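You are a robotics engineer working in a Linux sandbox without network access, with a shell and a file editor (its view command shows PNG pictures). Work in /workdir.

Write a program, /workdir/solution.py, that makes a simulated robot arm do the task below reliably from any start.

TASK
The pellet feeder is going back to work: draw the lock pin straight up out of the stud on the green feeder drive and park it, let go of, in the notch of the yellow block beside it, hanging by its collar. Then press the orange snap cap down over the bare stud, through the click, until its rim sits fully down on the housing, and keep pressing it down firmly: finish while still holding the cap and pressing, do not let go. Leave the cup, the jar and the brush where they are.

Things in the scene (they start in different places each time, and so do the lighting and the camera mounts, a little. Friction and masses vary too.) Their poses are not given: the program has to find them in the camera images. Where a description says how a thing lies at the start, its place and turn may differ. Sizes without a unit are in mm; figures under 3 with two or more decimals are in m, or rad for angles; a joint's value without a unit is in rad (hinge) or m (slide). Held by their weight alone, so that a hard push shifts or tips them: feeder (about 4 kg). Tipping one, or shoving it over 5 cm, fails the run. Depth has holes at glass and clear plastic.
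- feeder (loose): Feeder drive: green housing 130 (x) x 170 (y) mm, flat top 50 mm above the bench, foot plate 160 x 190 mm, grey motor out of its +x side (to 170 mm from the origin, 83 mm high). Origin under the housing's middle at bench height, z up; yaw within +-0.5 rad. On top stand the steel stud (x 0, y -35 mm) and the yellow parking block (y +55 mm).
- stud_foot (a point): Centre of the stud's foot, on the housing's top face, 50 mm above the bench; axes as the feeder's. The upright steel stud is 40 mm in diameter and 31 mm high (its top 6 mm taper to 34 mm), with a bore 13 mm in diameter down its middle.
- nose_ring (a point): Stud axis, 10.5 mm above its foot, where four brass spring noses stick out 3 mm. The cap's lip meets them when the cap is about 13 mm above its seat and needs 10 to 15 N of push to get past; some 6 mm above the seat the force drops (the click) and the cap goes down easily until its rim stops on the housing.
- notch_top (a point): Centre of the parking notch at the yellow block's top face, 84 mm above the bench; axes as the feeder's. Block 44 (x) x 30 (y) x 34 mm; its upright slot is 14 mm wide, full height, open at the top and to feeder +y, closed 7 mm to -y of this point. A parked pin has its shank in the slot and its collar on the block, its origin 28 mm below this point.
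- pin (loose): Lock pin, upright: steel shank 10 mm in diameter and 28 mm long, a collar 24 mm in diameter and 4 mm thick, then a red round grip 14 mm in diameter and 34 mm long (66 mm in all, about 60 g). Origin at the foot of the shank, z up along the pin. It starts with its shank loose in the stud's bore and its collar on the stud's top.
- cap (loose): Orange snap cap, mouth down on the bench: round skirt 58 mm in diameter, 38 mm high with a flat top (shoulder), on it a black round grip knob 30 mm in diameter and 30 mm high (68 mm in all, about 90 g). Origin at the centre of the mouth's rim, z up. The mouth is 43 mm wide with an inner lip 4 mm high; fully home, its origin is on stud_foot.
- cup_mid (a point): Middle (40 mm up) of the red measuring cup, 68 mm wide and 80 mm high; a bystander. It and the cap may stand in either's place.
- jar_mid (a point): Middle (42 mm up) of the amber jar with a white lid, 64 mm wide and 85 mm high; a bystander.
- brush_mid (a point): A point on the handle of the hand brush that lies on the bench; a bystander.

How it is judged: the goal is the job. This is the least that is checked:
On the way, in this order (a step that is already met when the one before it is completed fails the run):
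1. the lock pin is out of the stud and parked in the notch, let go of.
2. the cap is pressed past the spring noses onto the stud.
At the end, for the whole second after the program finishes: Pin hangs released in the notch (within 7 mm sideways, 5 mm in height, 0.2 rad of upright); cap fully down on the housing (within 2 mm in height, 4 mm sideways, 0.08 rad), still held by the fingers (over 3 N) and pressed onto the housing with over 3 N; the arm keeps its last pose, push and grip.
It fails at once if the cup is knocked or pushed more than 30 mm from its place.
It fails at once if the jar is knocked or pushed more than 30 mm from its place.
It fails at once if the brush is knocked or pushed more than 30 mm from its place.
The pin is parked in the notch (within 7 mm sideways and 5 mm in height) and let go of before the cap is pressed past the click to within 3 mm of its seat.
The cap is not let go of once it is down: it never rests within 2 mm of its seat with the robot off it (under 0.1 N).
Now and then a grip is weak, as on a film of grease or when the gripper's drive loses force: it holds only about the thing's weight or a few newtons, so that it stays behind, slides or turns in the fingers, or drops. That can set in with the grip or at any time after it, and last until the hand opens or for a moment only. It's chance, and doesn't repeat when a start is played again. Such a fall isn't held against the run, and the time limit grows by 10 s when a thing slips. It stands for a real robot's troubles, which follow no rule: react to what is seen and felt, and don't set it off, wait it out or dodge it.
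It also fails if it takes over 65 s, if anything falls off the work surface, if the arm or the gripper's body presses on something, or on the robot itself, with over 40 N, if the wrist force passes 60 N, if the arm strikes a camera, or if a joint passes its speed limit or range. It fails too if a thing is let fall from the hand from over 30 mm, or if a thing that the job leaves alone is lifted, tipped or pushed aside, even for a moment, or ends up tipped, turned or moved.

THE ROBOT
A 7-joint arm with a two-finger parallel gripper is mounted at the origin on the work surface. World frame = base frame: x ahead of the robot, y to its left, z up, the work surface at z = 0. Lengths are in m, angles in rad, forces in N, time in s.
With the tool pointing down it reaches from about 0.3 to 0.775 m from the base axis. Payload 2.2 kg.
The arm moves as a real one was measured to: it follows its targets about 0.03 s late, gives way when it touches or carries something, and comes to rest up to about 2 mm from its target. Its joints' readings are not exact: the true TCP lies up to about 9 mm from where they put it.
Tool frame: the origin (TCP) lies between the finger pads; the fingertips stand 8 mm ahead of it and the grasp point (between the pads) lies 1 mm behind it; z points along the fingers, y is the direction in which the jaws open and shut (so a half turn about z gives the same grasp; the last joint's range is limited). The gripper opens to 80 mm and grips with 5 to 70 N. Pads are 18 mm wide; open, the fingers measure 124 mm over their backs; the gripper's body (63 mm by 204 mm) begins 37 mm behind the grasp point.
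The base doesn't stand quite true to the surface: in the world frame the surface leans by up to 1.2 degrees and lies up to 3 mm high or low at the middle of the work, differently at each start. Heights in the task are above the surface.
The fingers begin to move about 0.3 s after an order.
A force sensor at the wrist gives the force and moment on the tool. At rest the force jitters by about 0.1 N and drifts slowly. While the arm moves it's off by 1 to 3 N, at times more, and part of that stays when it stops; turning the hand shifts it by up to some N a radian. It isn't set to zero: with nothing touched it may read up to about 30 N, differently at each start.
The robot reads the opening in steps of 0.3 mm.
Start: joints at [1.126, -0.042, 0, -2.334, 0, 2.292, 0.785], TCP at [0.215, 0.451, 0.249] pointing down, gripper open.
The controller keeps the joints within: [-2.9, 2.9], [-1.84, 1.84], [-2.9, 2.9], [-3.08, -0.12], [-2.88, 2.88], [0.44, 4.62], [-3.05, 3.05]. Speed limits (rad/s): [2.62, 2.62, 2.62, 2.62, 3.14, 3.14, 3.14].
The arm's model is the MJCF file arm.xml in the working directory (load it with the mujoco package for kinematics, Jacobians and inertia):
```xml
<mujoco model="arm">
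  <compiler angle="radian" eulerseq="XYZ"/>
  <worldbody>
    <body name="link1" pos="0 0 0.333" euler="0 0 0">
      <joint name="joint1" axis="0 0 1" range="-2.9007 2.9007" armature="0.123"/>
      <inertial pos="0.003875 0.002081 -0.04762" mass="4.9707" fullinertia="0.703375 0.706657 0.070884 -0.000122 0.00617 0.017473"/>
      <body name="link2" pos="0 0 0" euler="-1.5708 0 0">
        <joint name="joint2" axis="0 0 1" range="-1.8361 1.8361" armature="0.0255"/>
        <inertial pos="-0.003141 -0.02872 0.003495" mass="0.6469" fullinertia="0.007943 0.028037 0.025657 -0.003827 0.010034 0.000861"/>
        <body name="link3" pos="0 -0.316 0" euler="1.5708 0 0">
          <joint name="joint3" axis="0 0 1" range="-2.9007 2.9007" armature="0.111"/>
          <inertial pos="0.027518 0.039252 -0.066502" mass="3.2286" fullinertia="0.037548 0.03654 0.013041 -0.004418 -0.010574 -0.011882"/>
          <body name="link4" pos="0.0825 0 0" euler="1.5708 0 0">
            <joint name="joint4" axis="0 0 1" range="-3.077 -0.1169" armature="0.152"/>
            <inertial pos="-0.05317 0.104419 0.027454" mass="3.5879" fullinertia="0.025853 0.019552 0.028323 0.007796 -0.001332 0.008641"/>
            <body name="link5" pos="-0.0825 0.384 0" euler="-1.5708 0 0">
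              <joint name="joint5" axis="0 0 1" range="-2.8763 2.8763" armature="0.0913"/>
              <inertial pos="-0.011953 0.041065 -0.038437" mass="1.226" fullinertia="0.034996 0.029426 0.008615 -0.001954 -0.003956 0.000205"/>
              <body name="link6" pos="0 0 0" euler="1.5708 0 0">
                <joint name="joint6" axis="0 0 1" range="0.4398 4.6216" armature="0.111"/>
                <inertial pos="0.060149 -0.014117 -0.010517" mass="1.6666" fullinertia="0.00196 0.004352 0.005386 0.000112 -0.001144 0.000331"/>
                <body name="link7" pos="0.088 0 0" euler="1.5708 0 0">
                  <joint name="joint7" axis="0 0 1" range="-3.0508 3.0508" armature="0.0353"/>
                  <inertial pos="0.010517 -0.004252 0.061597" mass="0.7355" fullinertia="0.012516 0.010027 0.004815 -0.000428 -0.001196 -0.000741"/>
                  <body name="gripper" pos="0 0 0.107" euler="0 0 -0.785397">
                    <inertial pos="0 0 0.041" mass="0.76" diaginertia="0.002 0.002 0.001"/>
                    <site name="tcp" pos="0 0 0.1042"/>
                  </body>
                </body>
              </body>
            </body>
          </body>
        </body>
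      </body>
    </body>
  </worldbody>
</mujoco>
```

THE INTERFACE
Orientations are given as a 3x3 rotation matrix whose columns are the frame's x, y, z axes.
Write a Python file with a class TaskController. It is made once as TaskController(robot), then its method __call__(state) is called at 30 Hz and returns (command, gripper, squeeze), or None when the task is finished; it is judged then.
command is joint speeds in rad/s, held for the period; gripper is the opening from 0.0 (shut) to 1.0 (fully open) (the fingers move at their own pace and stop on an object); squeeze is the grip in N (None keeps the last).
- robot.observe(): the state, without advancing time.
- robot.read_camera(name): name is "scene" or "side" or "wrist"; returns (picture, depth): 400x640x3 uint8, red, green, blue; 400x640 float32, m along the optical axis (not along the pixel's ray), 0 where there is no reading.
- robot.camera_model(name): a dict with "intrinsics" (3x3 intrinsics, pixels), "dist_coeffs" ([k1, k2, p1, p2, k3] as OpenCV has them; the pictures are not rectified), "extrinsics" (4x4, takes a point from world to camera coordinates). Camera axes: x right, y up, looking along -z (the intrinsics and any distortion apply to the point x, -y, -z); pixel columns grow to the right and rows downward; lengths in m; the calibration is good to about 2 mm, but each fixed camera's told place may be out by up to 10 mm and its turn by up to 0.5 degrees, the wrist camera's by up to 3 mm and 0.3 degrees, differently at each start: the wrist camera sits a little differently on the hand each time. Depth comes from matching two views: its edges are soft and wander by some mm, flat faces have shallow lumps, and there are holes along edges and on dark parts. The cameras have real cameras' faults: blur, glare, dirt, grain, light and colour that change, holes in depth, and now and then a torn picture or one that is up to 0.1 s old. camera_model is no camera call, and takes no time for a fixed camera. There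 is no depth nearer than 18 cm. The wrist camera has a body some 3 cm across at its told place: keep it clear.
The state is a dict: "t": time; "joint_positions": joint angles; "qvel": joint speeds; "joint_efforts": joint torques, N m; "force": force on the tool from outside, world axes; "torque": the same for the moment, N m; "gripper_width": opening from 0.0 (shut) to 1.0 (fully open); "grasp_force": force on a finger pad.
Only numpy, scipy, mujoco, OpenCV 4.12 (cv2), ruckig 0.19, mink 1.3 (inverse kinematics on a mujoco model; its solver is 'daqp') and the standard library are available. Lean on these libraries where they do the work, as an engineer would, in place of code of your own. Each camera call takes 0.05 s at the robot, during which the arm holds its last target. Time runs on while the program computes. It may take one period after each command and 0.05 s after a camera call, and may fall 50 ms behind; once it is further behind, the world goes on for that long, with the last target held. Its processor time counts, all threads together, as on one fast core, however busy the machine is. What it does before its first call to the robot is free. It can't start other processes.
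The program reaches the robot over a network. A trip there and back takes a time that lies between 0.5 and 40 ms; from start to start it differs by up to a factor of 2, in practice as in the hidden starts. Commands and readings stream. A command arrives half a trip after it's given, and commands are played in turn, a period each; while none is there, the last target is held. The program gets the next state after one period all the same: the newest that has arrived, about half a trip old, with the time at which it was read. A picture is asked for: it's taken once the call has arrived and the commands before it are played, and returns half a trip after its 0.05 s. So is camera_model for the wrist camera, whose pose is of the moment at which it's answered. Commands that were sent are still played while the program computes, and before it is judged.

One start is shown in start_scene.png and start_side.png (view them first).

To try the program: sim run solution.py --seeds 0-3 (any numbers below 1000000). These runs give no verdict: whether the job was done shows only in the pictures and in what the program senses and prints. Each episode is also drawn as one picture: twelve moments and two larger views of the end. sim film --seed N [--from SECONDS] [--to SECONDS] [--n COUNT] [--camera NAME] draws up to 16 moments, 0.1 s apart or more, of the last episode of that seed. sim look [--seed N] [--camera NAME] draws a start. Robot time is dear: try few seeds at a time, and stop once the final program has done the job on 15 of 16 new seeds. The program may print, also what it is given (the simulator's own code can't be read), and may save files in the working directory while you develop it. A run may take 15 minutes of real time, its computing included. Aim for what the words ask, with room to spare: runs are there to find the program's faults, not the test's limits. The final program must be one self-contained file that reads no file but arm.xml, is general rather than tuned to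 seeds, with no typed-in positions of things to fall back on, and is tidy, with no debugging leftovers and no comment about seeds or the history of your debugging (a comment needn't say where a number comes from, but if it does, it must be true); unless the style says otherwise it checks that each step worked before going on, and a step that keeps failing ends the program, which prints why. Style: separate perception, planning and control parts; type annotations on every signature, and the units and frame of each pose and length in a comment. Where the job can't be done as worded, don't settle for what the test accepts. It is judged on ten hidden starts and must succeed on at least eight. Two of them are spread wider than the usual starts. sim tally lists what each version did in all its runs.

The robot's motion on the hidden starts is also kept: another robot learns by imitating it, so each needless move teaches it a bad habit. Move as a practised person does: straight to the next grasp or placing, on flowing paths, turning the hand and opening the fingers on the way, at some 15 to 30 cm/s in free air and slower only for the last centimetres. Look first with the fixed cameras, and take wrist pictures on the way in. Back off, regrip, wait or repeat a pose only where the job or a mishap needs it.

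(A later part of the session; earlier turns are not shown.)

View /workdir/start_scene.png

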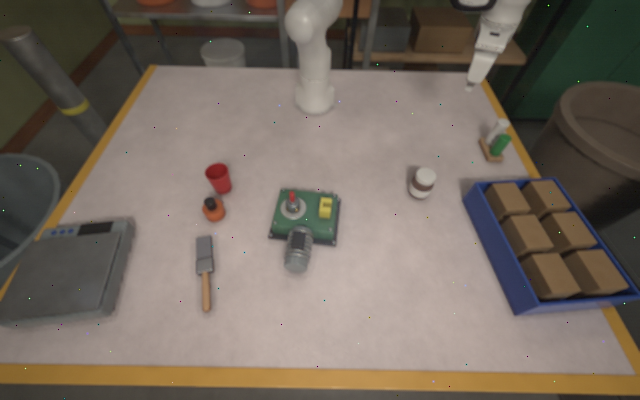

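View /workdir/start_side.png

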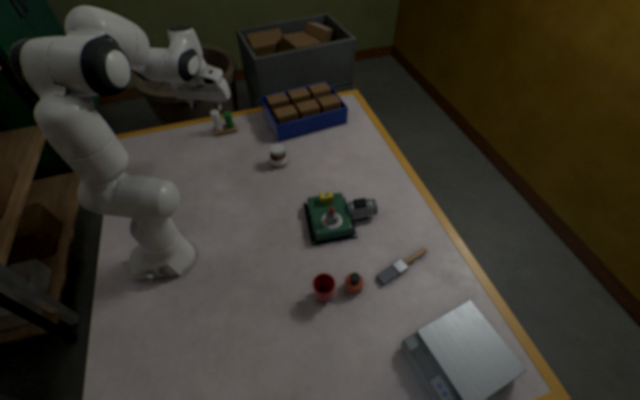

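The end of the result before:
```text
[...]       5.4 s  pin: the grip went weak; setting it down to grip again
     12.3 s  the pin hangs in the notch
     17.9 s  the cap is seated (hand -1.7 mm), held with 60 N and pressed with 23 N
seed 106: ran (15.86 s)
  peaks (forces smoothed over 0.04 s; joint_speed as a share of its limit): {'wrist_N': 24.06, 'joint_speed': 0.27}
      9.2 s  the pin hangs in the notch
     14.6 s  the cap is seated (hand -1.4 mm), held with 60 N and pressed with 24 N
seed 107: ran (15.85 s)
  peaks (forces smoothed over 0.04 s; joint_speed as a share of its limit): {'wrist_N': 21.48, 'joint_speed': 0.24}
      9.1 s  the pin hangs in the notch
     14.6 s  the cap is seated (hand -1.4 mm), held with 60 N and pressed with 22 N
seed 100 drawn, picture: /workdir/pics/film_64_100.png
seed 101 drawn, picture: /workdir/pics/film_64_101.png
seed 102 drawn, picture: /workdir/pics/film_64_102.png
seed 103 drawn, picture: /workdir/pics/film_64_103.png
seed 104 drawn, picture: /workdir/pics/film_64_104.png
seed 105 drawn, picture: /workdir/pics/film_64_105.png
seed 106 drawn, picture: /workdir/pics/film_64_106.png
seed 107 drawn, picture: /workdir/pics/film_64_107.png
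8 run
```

```bash
cd /workdir; sim run solution.py --seeds 108-115 | grep -v "printed" | grep -v drawn; cat > dev/ends.py <<'E'
import cv2,numpy as np,glob,sys,os
seeds=sys.argv[2:];t=[]
for i in seeds:
    im=cv2.imread(max(glob.glob(f'pics/film_*_{i}.png'),key=os.path.getmtime))
    x=np.hstack([cv2.resize(im[:225,:300],(400,300)),cv2.resize(im[450:675,900:],(400,300)),cv2.resize(im[675:,:600],(400,300)),cv2.resize(im[675:,600:],(400,300))]);cv2.putText(x,i,(330,20),0,.7,(0,255,255),2);t.append(x)
cv2.imwrite(sys.argv[1],np.vstack(t))
E
python dev/ends.py pics/a.png 100 101 102 103 104 105 106 107; python dev/ends.py pics/b.png 108 109 110 111 112 113 114 115
```

View /workdir/pics/a.png

View /workdir/pics/b.png

```text
seed 108: ran (16.92 s)
  peaks (forces smoothed over 0.04 s; joint_speed as a share of its limit): {'wrist_N': 23.0, 'joint_speed': 0.32}
      9.8 s  the pin hangs in the notch
     15.6 s  the cap is seated (hand -2.3 mm), held with 60 N and pressed with 23 N
seed 109: ran (15.28 s)
  peaks (forces smoothed over 0.04 s; joint_speed as a share of its limit): {'wrist_N': 25.01, 'joint_speed': 0.4}
      8.8 s  the pin hangs in the notch
     14.0 s  the cap is seated (hand -1.0 mm), held with 60 N and pressed with 24 N
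seed 110: ran (14.95 s)
  peaks (forces smoothed over 0.04 s; joint_speed as a share of its limit): {'wrist_N': 25.04, 'joint_speed': 0.25}
      8.8 s  the pin hangs in the notch
     13.6 s  the cap is seated (hand -1.4 mm), held with 60 N and pressed with 23 N
seed 111: ran (15.85 s)
  peaks (forces smoothed over 0.04 s; joint_speed as a share of its limit): {'wrist_N': 23.93, 'joint_speed': 0.23}
      9.1 s  the pin hangs in the notch
     14.5 s  the cap is seated (hand -1.7 mm), held with 60 N and pressed with 22 N
seed 112: ran (17.39 s)
  peaks (forces smoothed over 0.04 s; joint_speed as a share of its limit): {'wrist_N': 21.98, 'joint_speed': 0.22}
      9.1 s  the pin hangs in the notch
     10.8 s  cap: the grip went weak; setting it down to grip again
     16.1 s  the cap is seated (hand -1.3 mm), held with 60 N and pressed with 22 N
seed 113: ran (15.79 s)
  peaks (forces smoothed over 0.04 s; joint_speed as a share of its limit): {'wrist_N': 24.03, 'joint_speed': 0.24}
      9.1 s  the pin hangs in the notch
     14.5 s  the cap is seated (hand -2.1 mm), held with 60 N and pressed with 23 N
seed 114: ran (21.32 s)
  peaks (forces smoothed over 0.04 s; joint_speed as a share of its limit): {'wrist_N': 21.46, 'joint_speed': 0.26}
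      4.1 s  pin: the grip went weak; setting it down to grip again
      5.7 s  pin: the grip went weak; setting it down to grip again
     13.1 s  the pin hangs in the notch
     18.9 s  cap: it may have shifted in the fingers; letting it settle under the push
     20.0 s  the cap is seated (hand -4.4 mm), held with 66 N and pressed with 21 N
seed 115: ran (15.78 s)
  peaks (forces smoothed over 0.04 s; joint_speed as a share of its limit): {'wrist_N': 22.36, 'joint_speed': 0.29}
      9.5 s  the pin hangs in the notch
     14.5 s  the cap is seated (hand -2.1 mm), held with 60 N and pressed with 22 N
8 run
```

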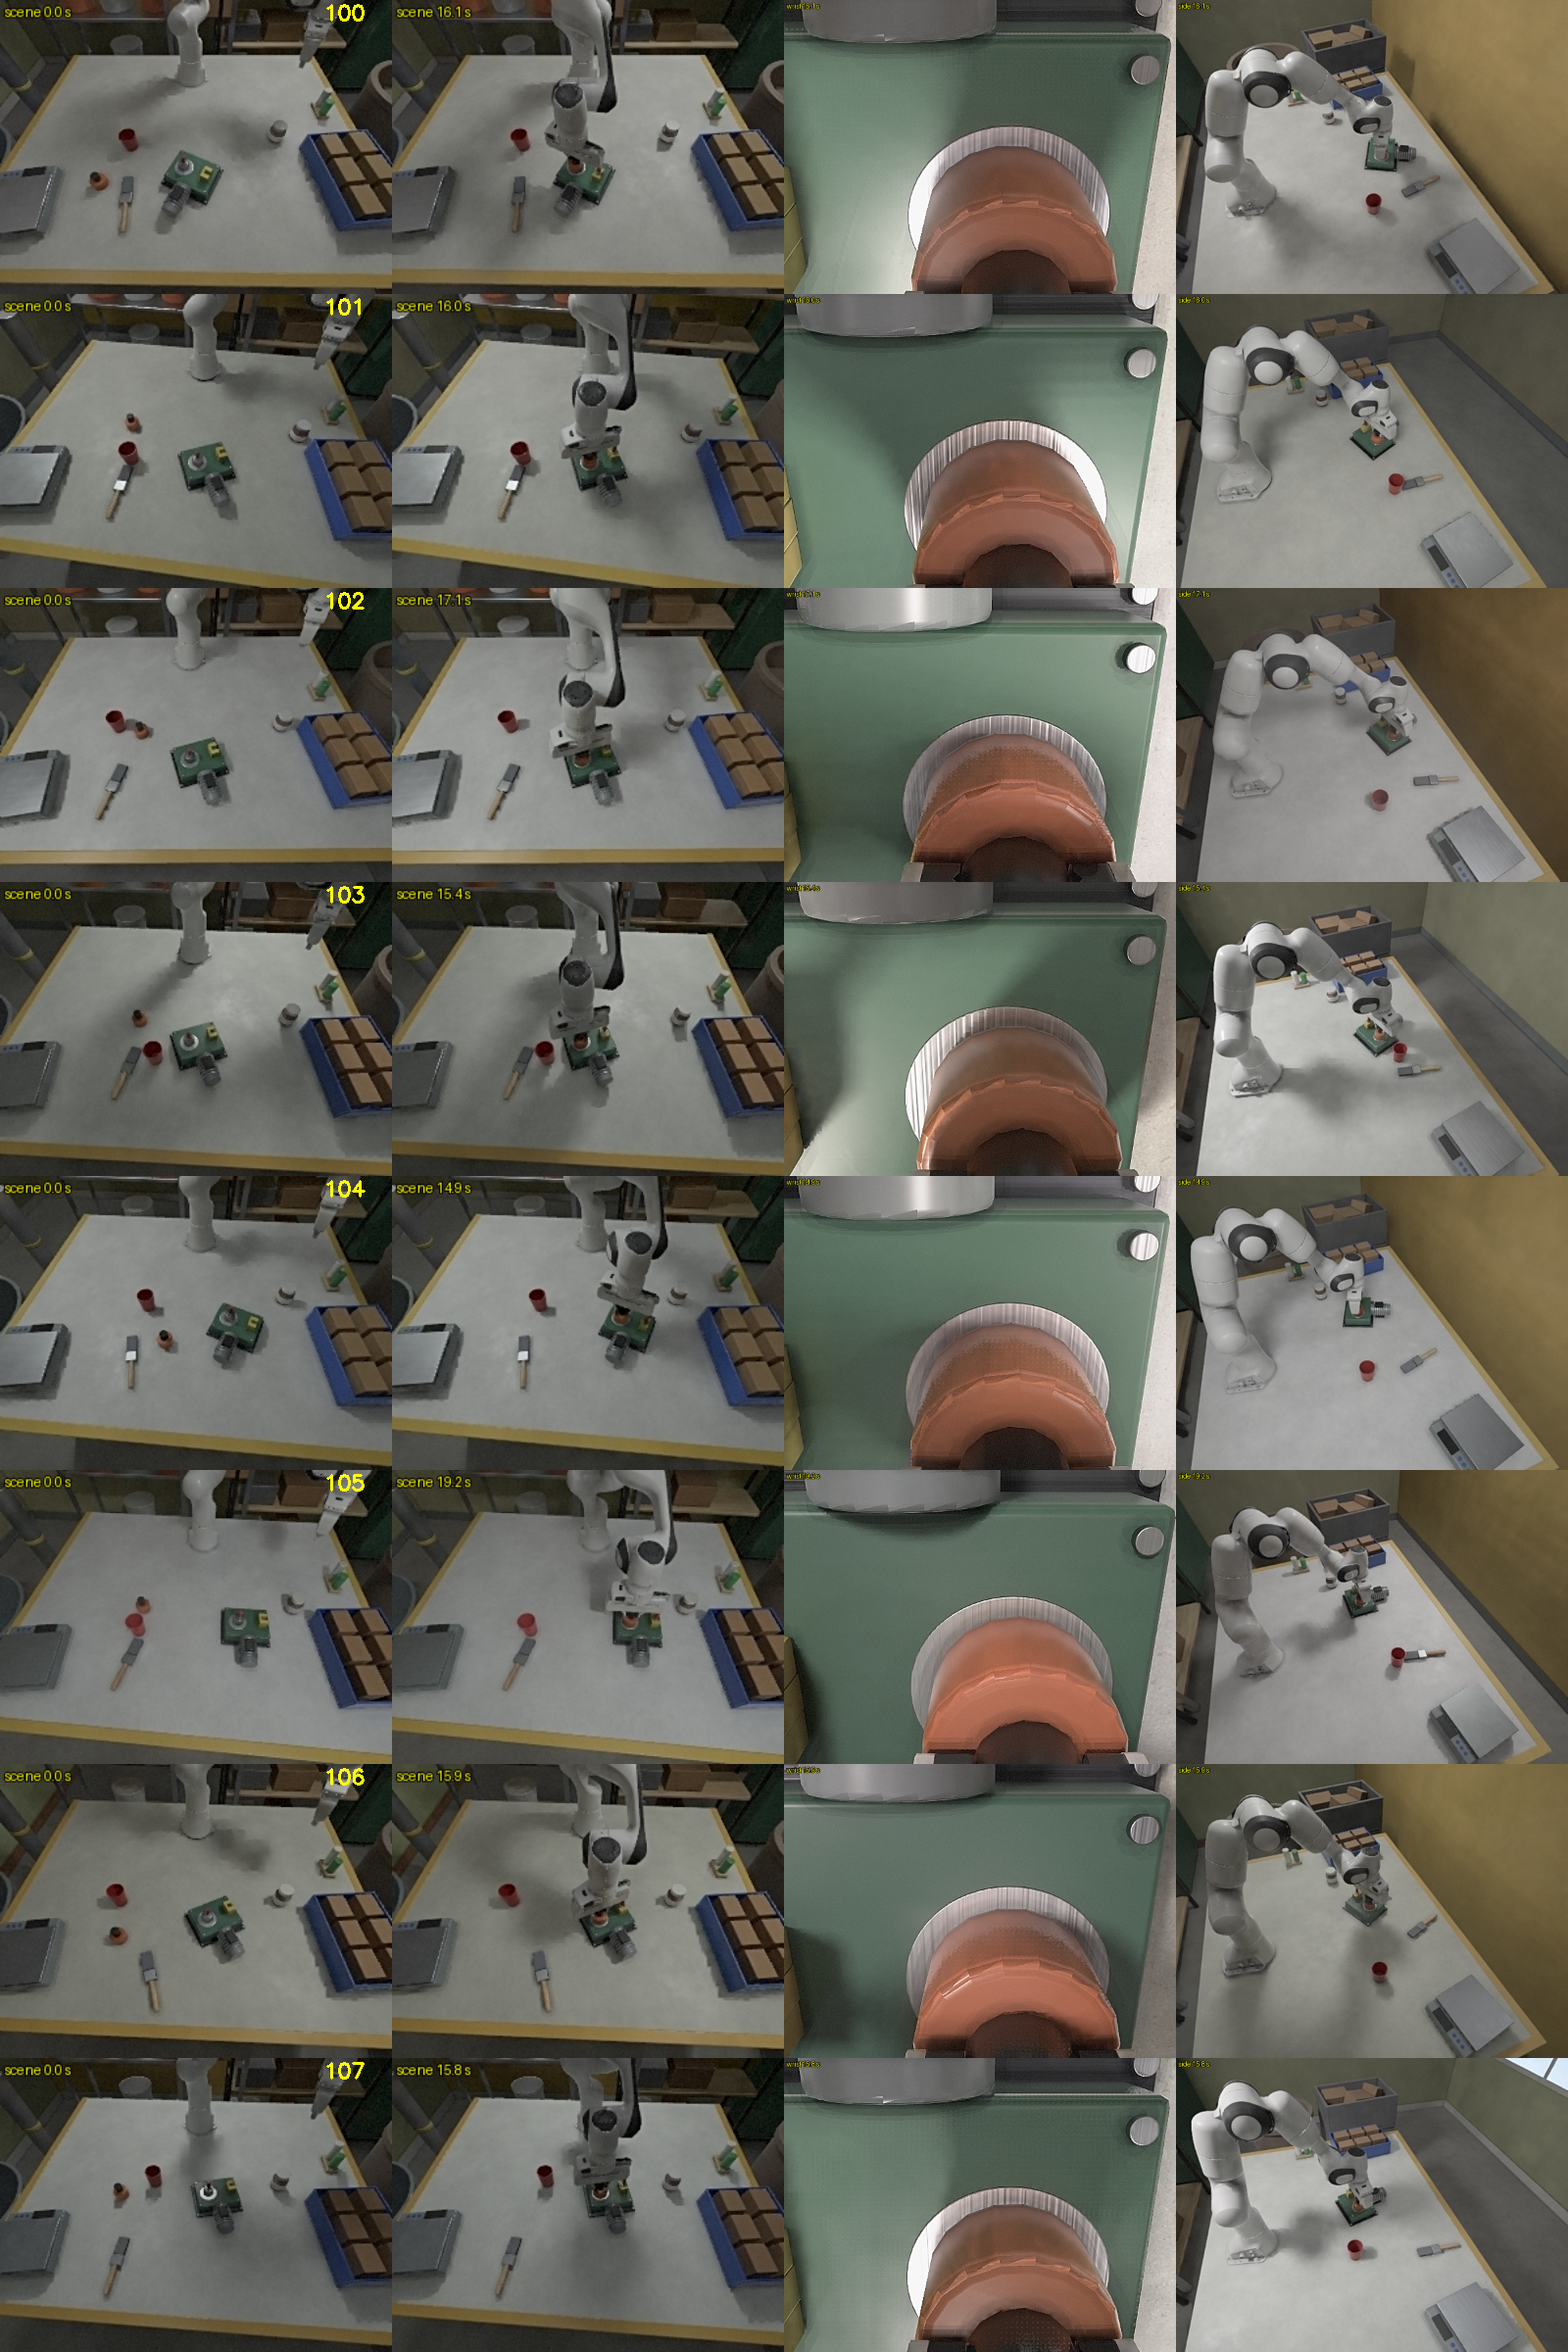

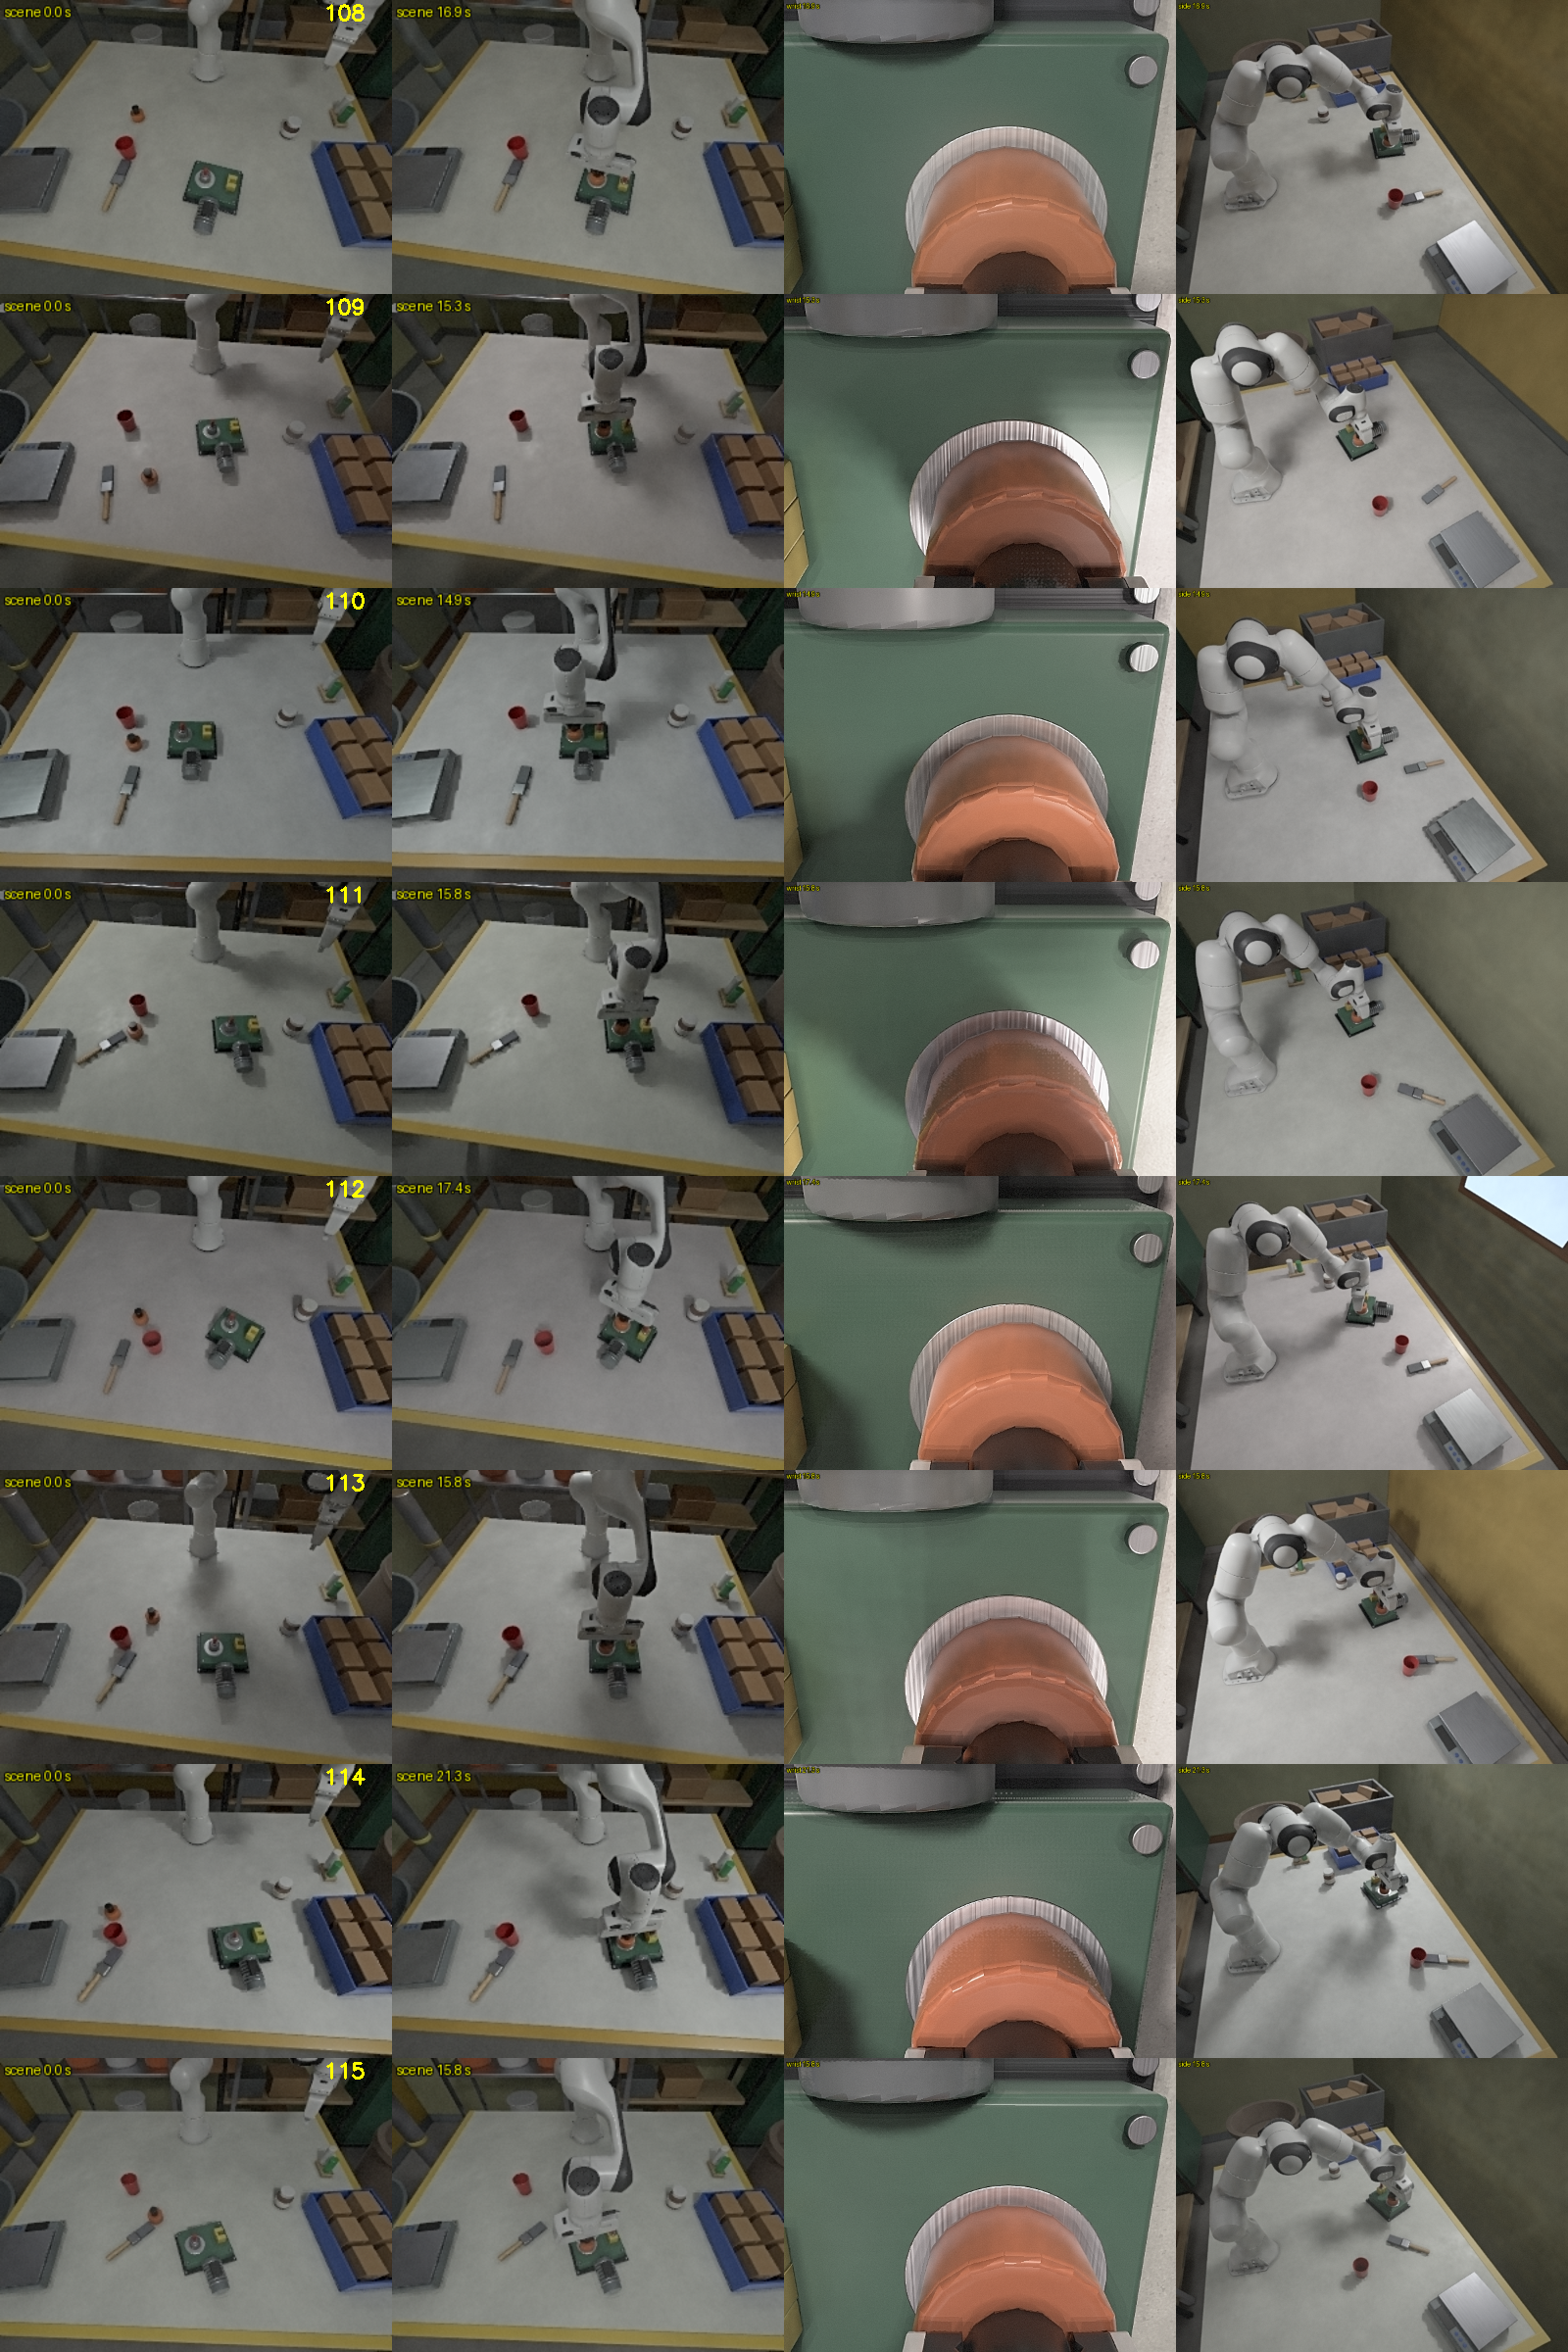

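```bash
cd /workdir; python - <<'E'
import subprocess,cv2,numpy as np
T={100:14.8,101:14.8,102:15.8,103:14.1,104:13.6,105:17.9,106:14.6,107:14.6,108:15.6,109:14.0,110:13.6,111:14.5,112:16.1,113:14.5,114:18.9,115:14.5}
t=[]
for s,x in T.items():
    o=subprocess.run(f'sim film --seed {s} --from {x-1.9:.1f} --to {x-1.7:.1f} --n 2 --camera wrist',shell=True,capture_output=True,text=True).stdout.split()[-1]
    im=cv2.imread(o);im=im[:,:im.shape[1]//2] if im[:,-50:].mean()>5 else im[:,:im.shape[1]//4];im=cv2.resize(im,(400,300));cv2.putText(im,str(s),(330,20),0,.7,(0,255,255),2);t.append(im)
cv2.imwrite('pics/a.png',np.vstack([np.hstack(t[i:i+4]) for i in range(0,16,4)]))
E
cp $(sim film --seed 102 --from 8.5 --to 14 --n 12 --camera side | awk '{print $2}') pics/b.png
python - <<'E'
import ast
t=ast.parse(open('/workdir/solution.py').read())
print([n.name for n in ast.walk(t) if isinstance(n,ast.FunctionDef) and (n.returns is None or any(a.annotation is None and a.arg!='self' for a in n.args.args))])
src=open('/workdir/solution.py').read();import re
names=[n.name for n in ast.walk(t) if isinstance(n,(ast.FunctionDef,ast.ClassDef))]+re.findall(r'\b[A-Z][A-Z_]{2,}\b',src)
print({n for n in names if len(re.findall(r'\b'+n+r'\b',src))<2})
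E
grep -n -i "seed\|debug\|pickle" solution.py; sim tally solution.py
```

View /workdir/pics/a.png

View /workdir/pics/b.png

```text
[]
{'MORPH_GRADIENT', 'TaskController', '__matmul__', '__call__', 'BORDER_CONSTANT'}
version 1, dev/grab.py: 8 runs, on seeds 0-7; peak wrist force 0 N, highest fall 0 mm, largest shift of a thing to be left alone 0 mm
version 2, dev/e1.py: 4 runs, on seeds 0-3; peak wrist force 1 N, highest fall 0 mm, largest shift of a thing to be left alone 0 mm
version 3, dev/run.py: 4 runs, on seeds 4-7; peak wrist force 21 N, highest fall 0 mm, largest shift of a thing to be left alone 0 mm
version 4, dev/run.py: 8 runs, on seeds 6,8-14; peak wrist force 25 N, highest fall 0 mm, largest shift of a thing to be left alone 0 mm
version 5, dev/inj.py: 6 runs, on seeds 20-25; peak wrist force 24 N, highest fall 77 mm, largest shift of a thing to be left alone 0 mm
version 6, dev/inj.py: 5 runs, on seeds 20-21,23-25; peak wrist force 6 N, highest fall 71 mm, largest shift of a thing to be left alone 0 mm
version 7, dev/inj.py: 5 runs, on seeds 20-21,23-25; peak wrist force 24 N, highest fall 92 mm, largest shift of a thing to be left alone 0 mm
version 8, dev/inj.py: 5 runs, on seeds 20-21,23-25; peak wrist force 24 N, highest fall 0 mm, largest shift of a thing to be left alone 0 mm
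version 9, dev/inj.py: 3 runs, on seeds 20-21,23; peak wrist force 23 N, highest fall 1 mm, largest shift of a thing to be left alone 0 mm
version 10, dev/inj.py: 2 runs, on seeds 24-25; peak wrist force 24 N, highest fall 0 mm, largest shift of a thing to be left alone 0 mm
version 11, dev/inj.py: 6 runs, on seeds 30-35; peak wrist force 24 N, highest fall 16 mm, largest shift of a thing to be left alone 0 mm
version 12, solution.py as it stands: 16 runs, on seeds 100-115; peak wrist force 25 N, highest fall 1 mm, largest shift of a thing to be left alone 0 mm
```

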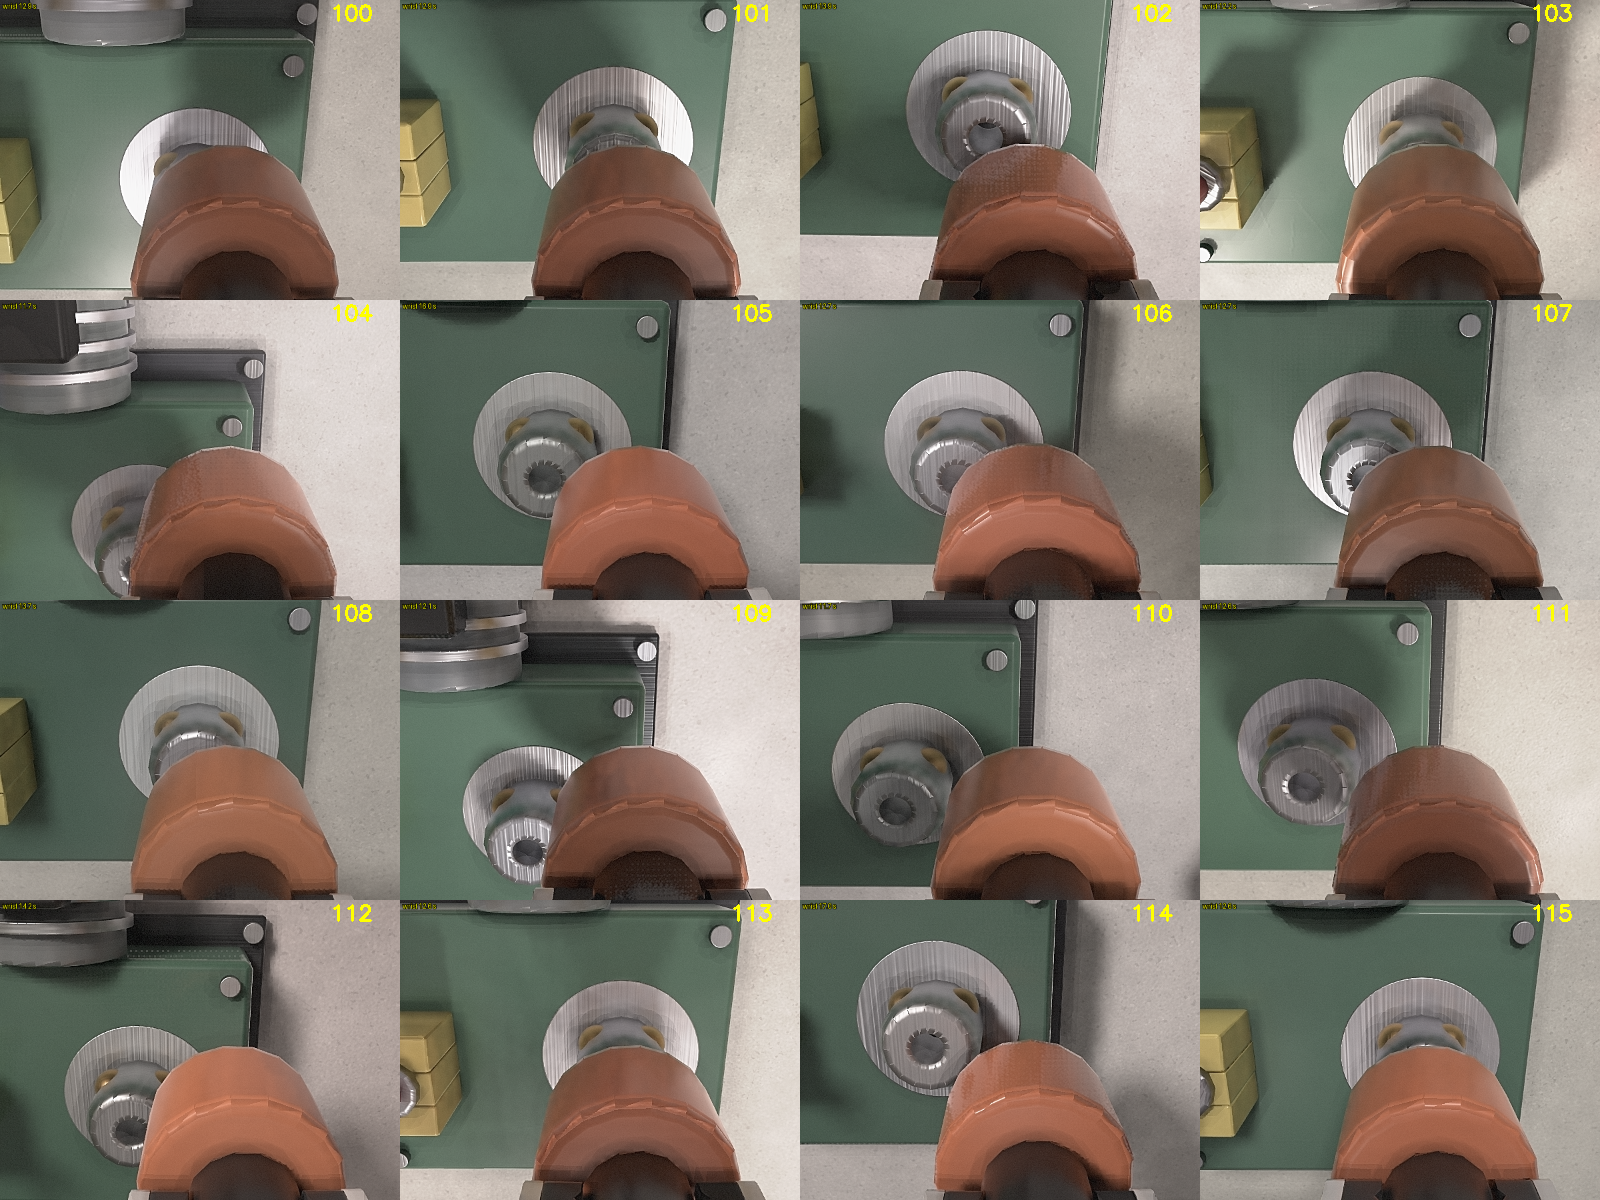

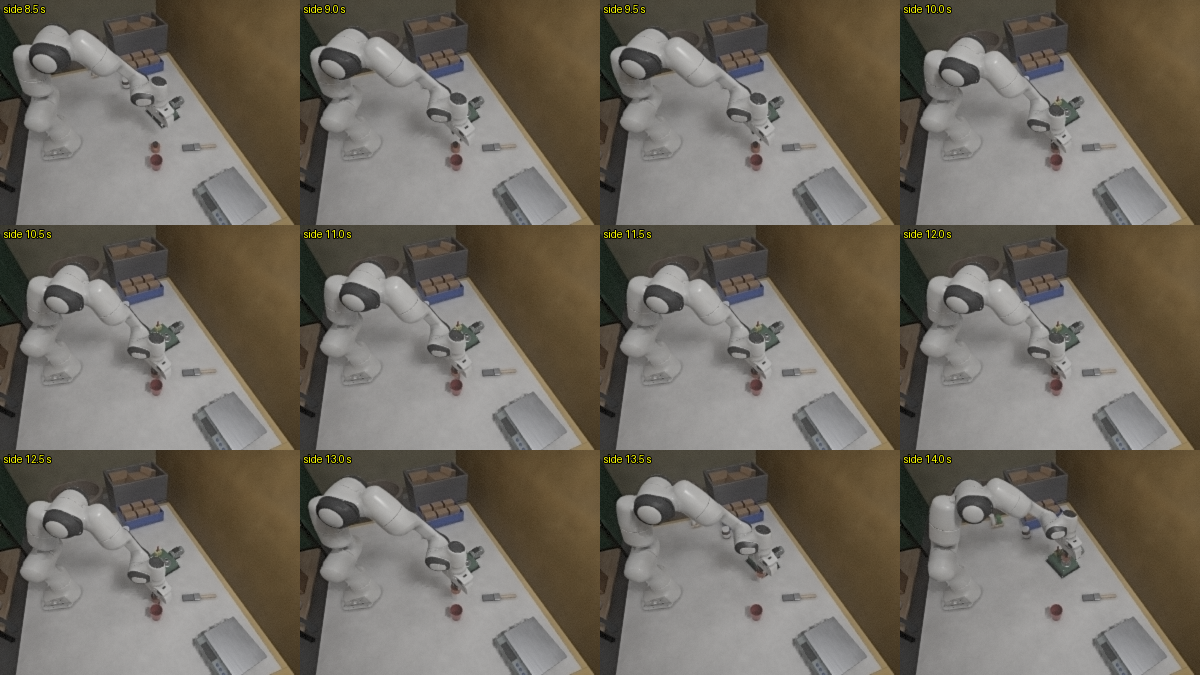

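```bash
cd /workdir; python - <<'E'
import subprocess,cv2,numpy as np
T={100:14.8,101:14.8,102:15.8,103:14.1,104:13.6,105:17.9,106:14.6,107:14.6,108:15.6,109:14.0,110:13.6,111:14.5,112:16.1,113:14.5,114:18.9,115:14.5}
t=[]
for s,x in T.items():
    o=subprocess.run(f'sim film --seed {s} --from {x-1.5:.1f} --to {x-1.3:.1f} --n 2 --camera wrist',shell=True,capture_output=True,text=True).stdout.split()[-1]
    im=cv2.imread(o);im=im[:,:im.shape[1]//2];im=cv2.resize(im,(400,300));cv2.putText(im,str(s),(330,20),0,.7,(0,255,255),2);t.append(im)
cv2.imwrite('pics/a.png',np.vstack([np.hstack(t[i:i+4]) for i in range(0,16,4)]))
E
rm -rf data; ls
```

View /workdir/pics/a.png

```text
arm.xml
dev
pics
solution.py
start_scene.png
start_side.png
```

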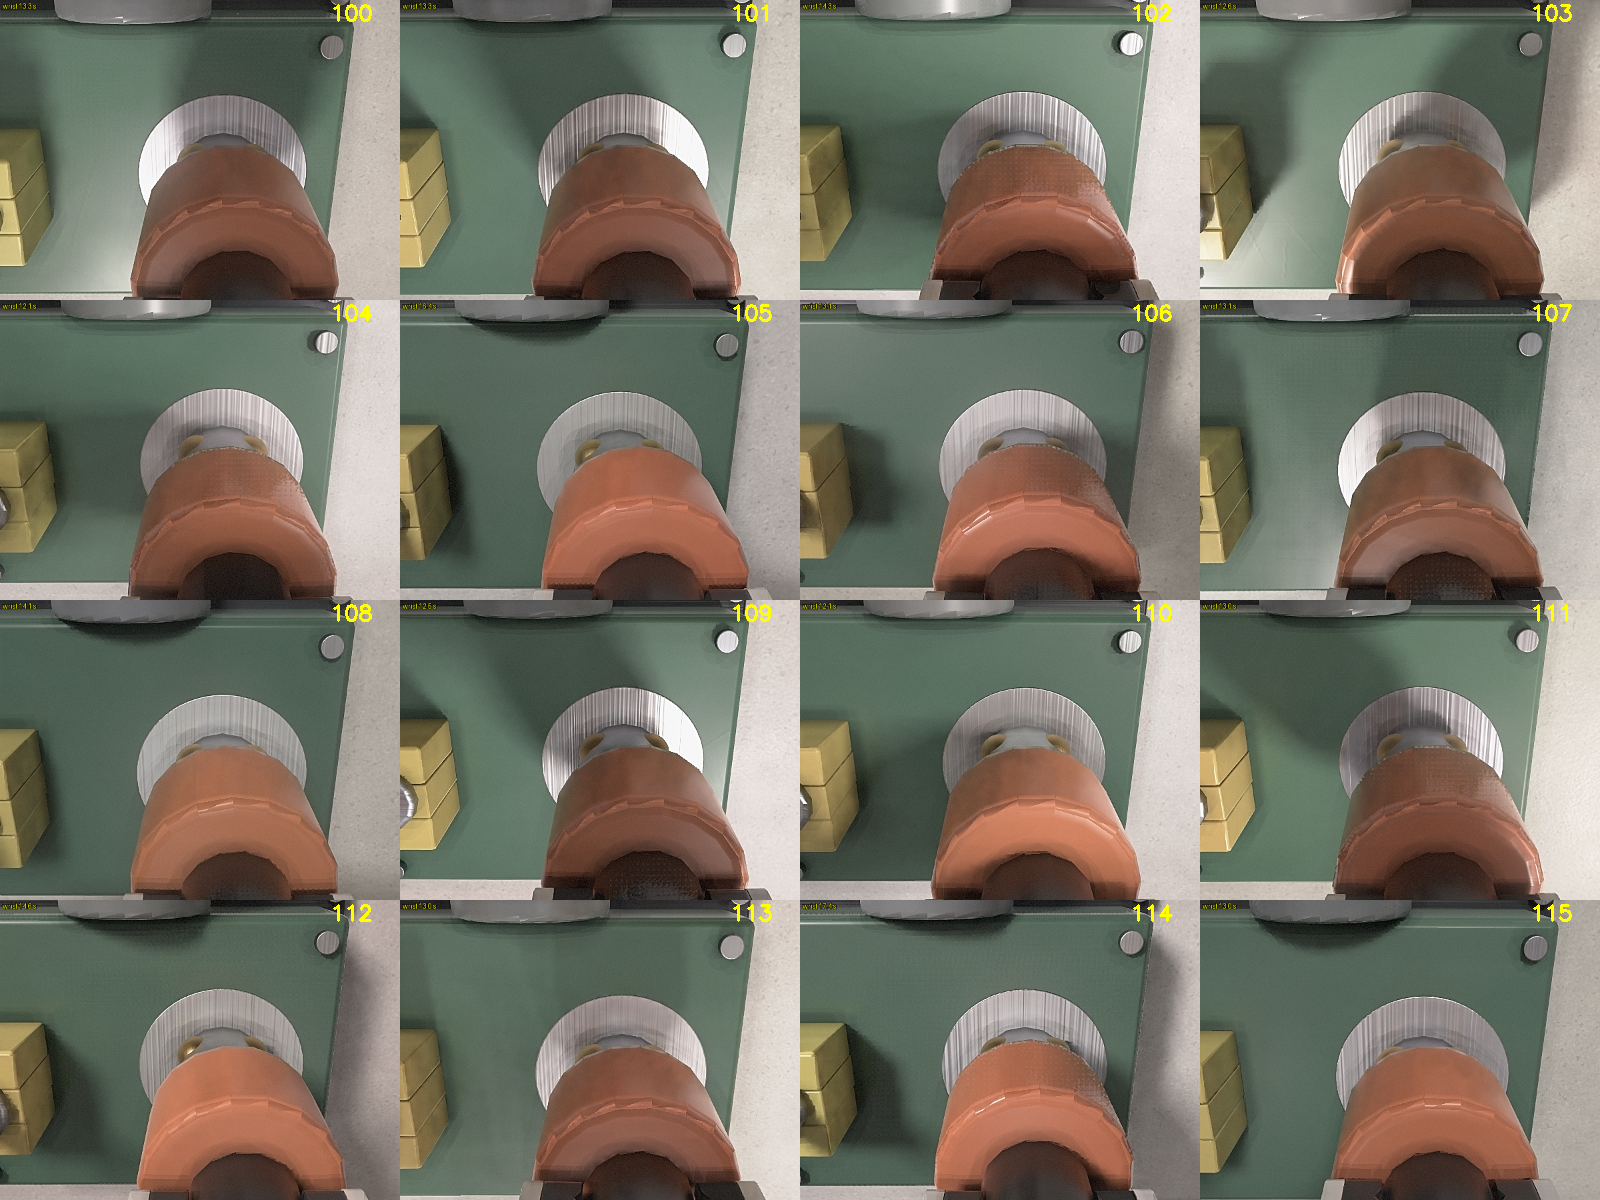

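```bash
cd /workdir; python - <<'E'
import subprocess,cv2,numpy as np
t=[]
for s in range(100,116):
    a=6.2+(3.2 if s in(105,114) else 0)
    o=subprocess.run(f'sim film --seed {s} --from {a:.1f} --to {a+2.1:.1f} --n 8 --camera wrist',shell=True,capture_output=True,text=True).stdout.split()[-1]
    im=cv2.imread(o);tiles=[x for r in np.split(im,2) for x in np.split(r,4,1)]
    def red(x):
        h=cv2.cvtColor(x,cv2.COLOR_BGR2HSV)[:int(x.shape[0]*.85),x.shape[1]//4:x.shape[1]*3//4];return (((h[...,0]<6)|(h[...,0]>172))&(h[...,1]>90)).sum()
    im=cv2.resize(max(tiles,key=red),(400,300));cv2.putText(im,str(s),(330,20),0,.7,(0,255,255),2);t.append(im)
cv2.imwrite('pics/a.png',np.vstack([np.hstack(t[i:i+4]) for i in range(0,16,4)]))
E
```

View /workdir/pics/a.png

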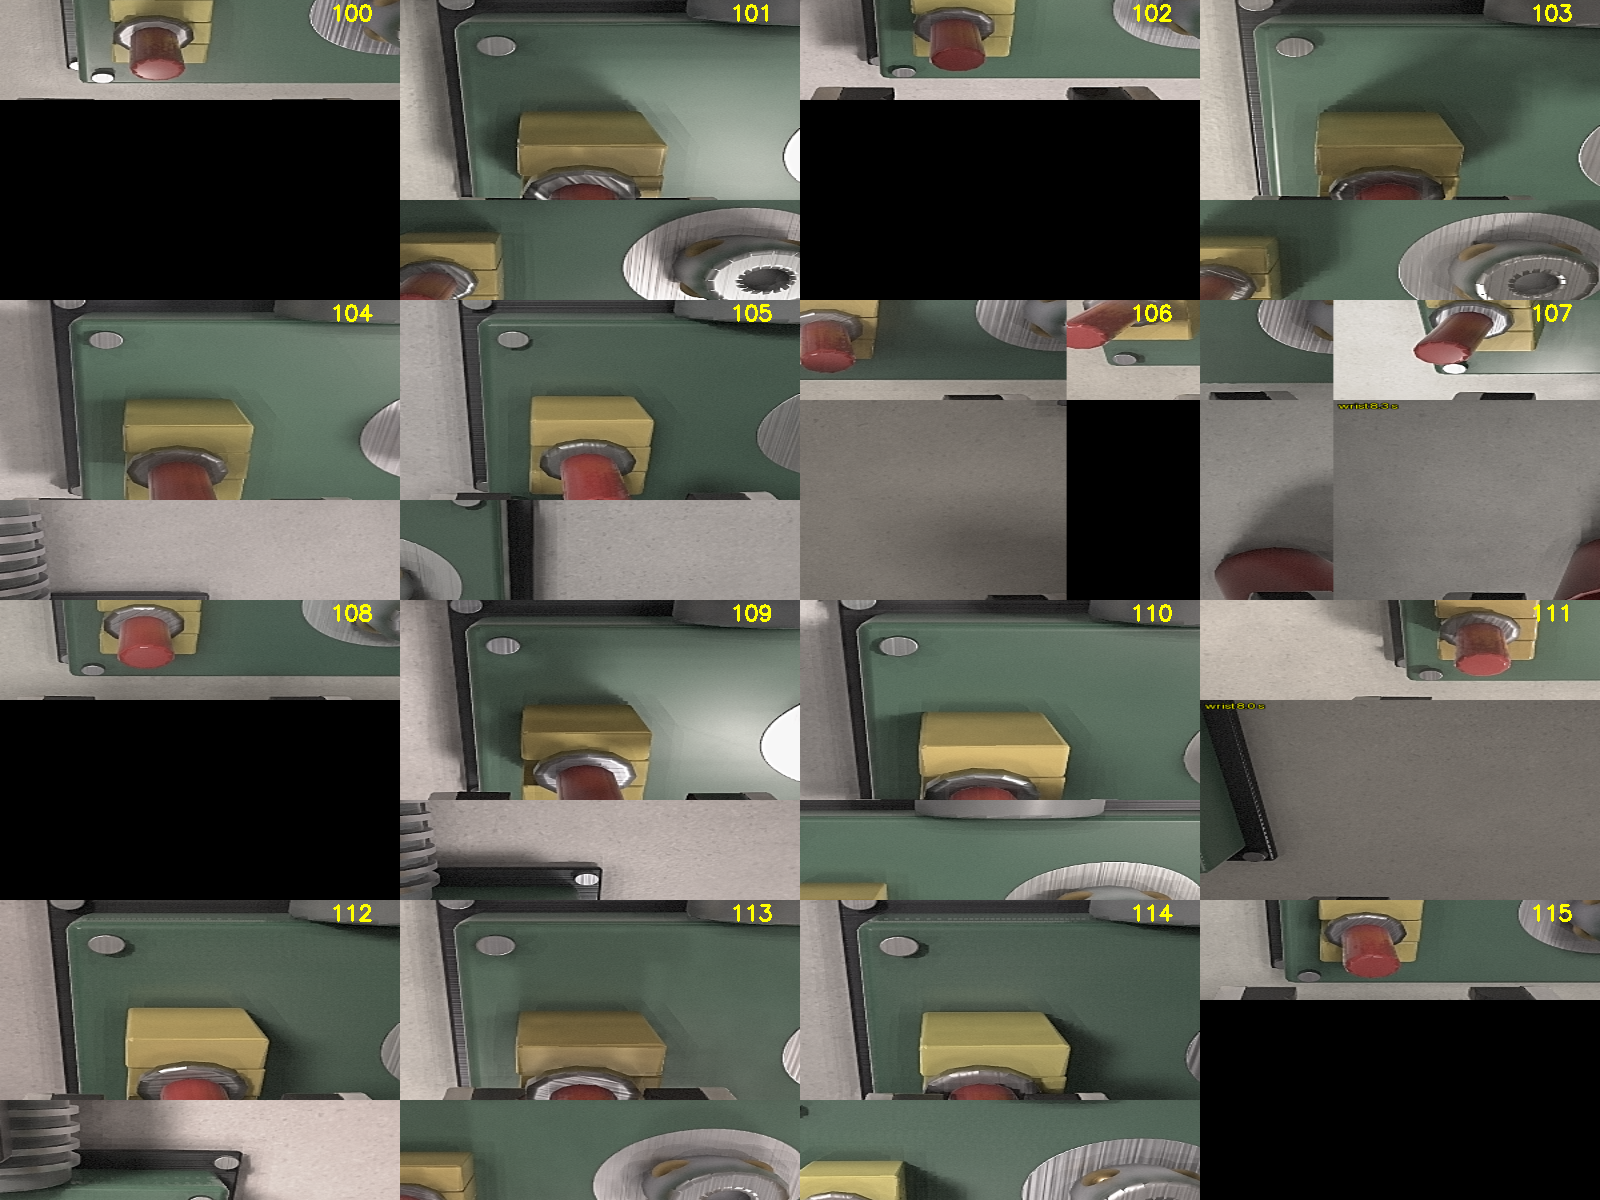

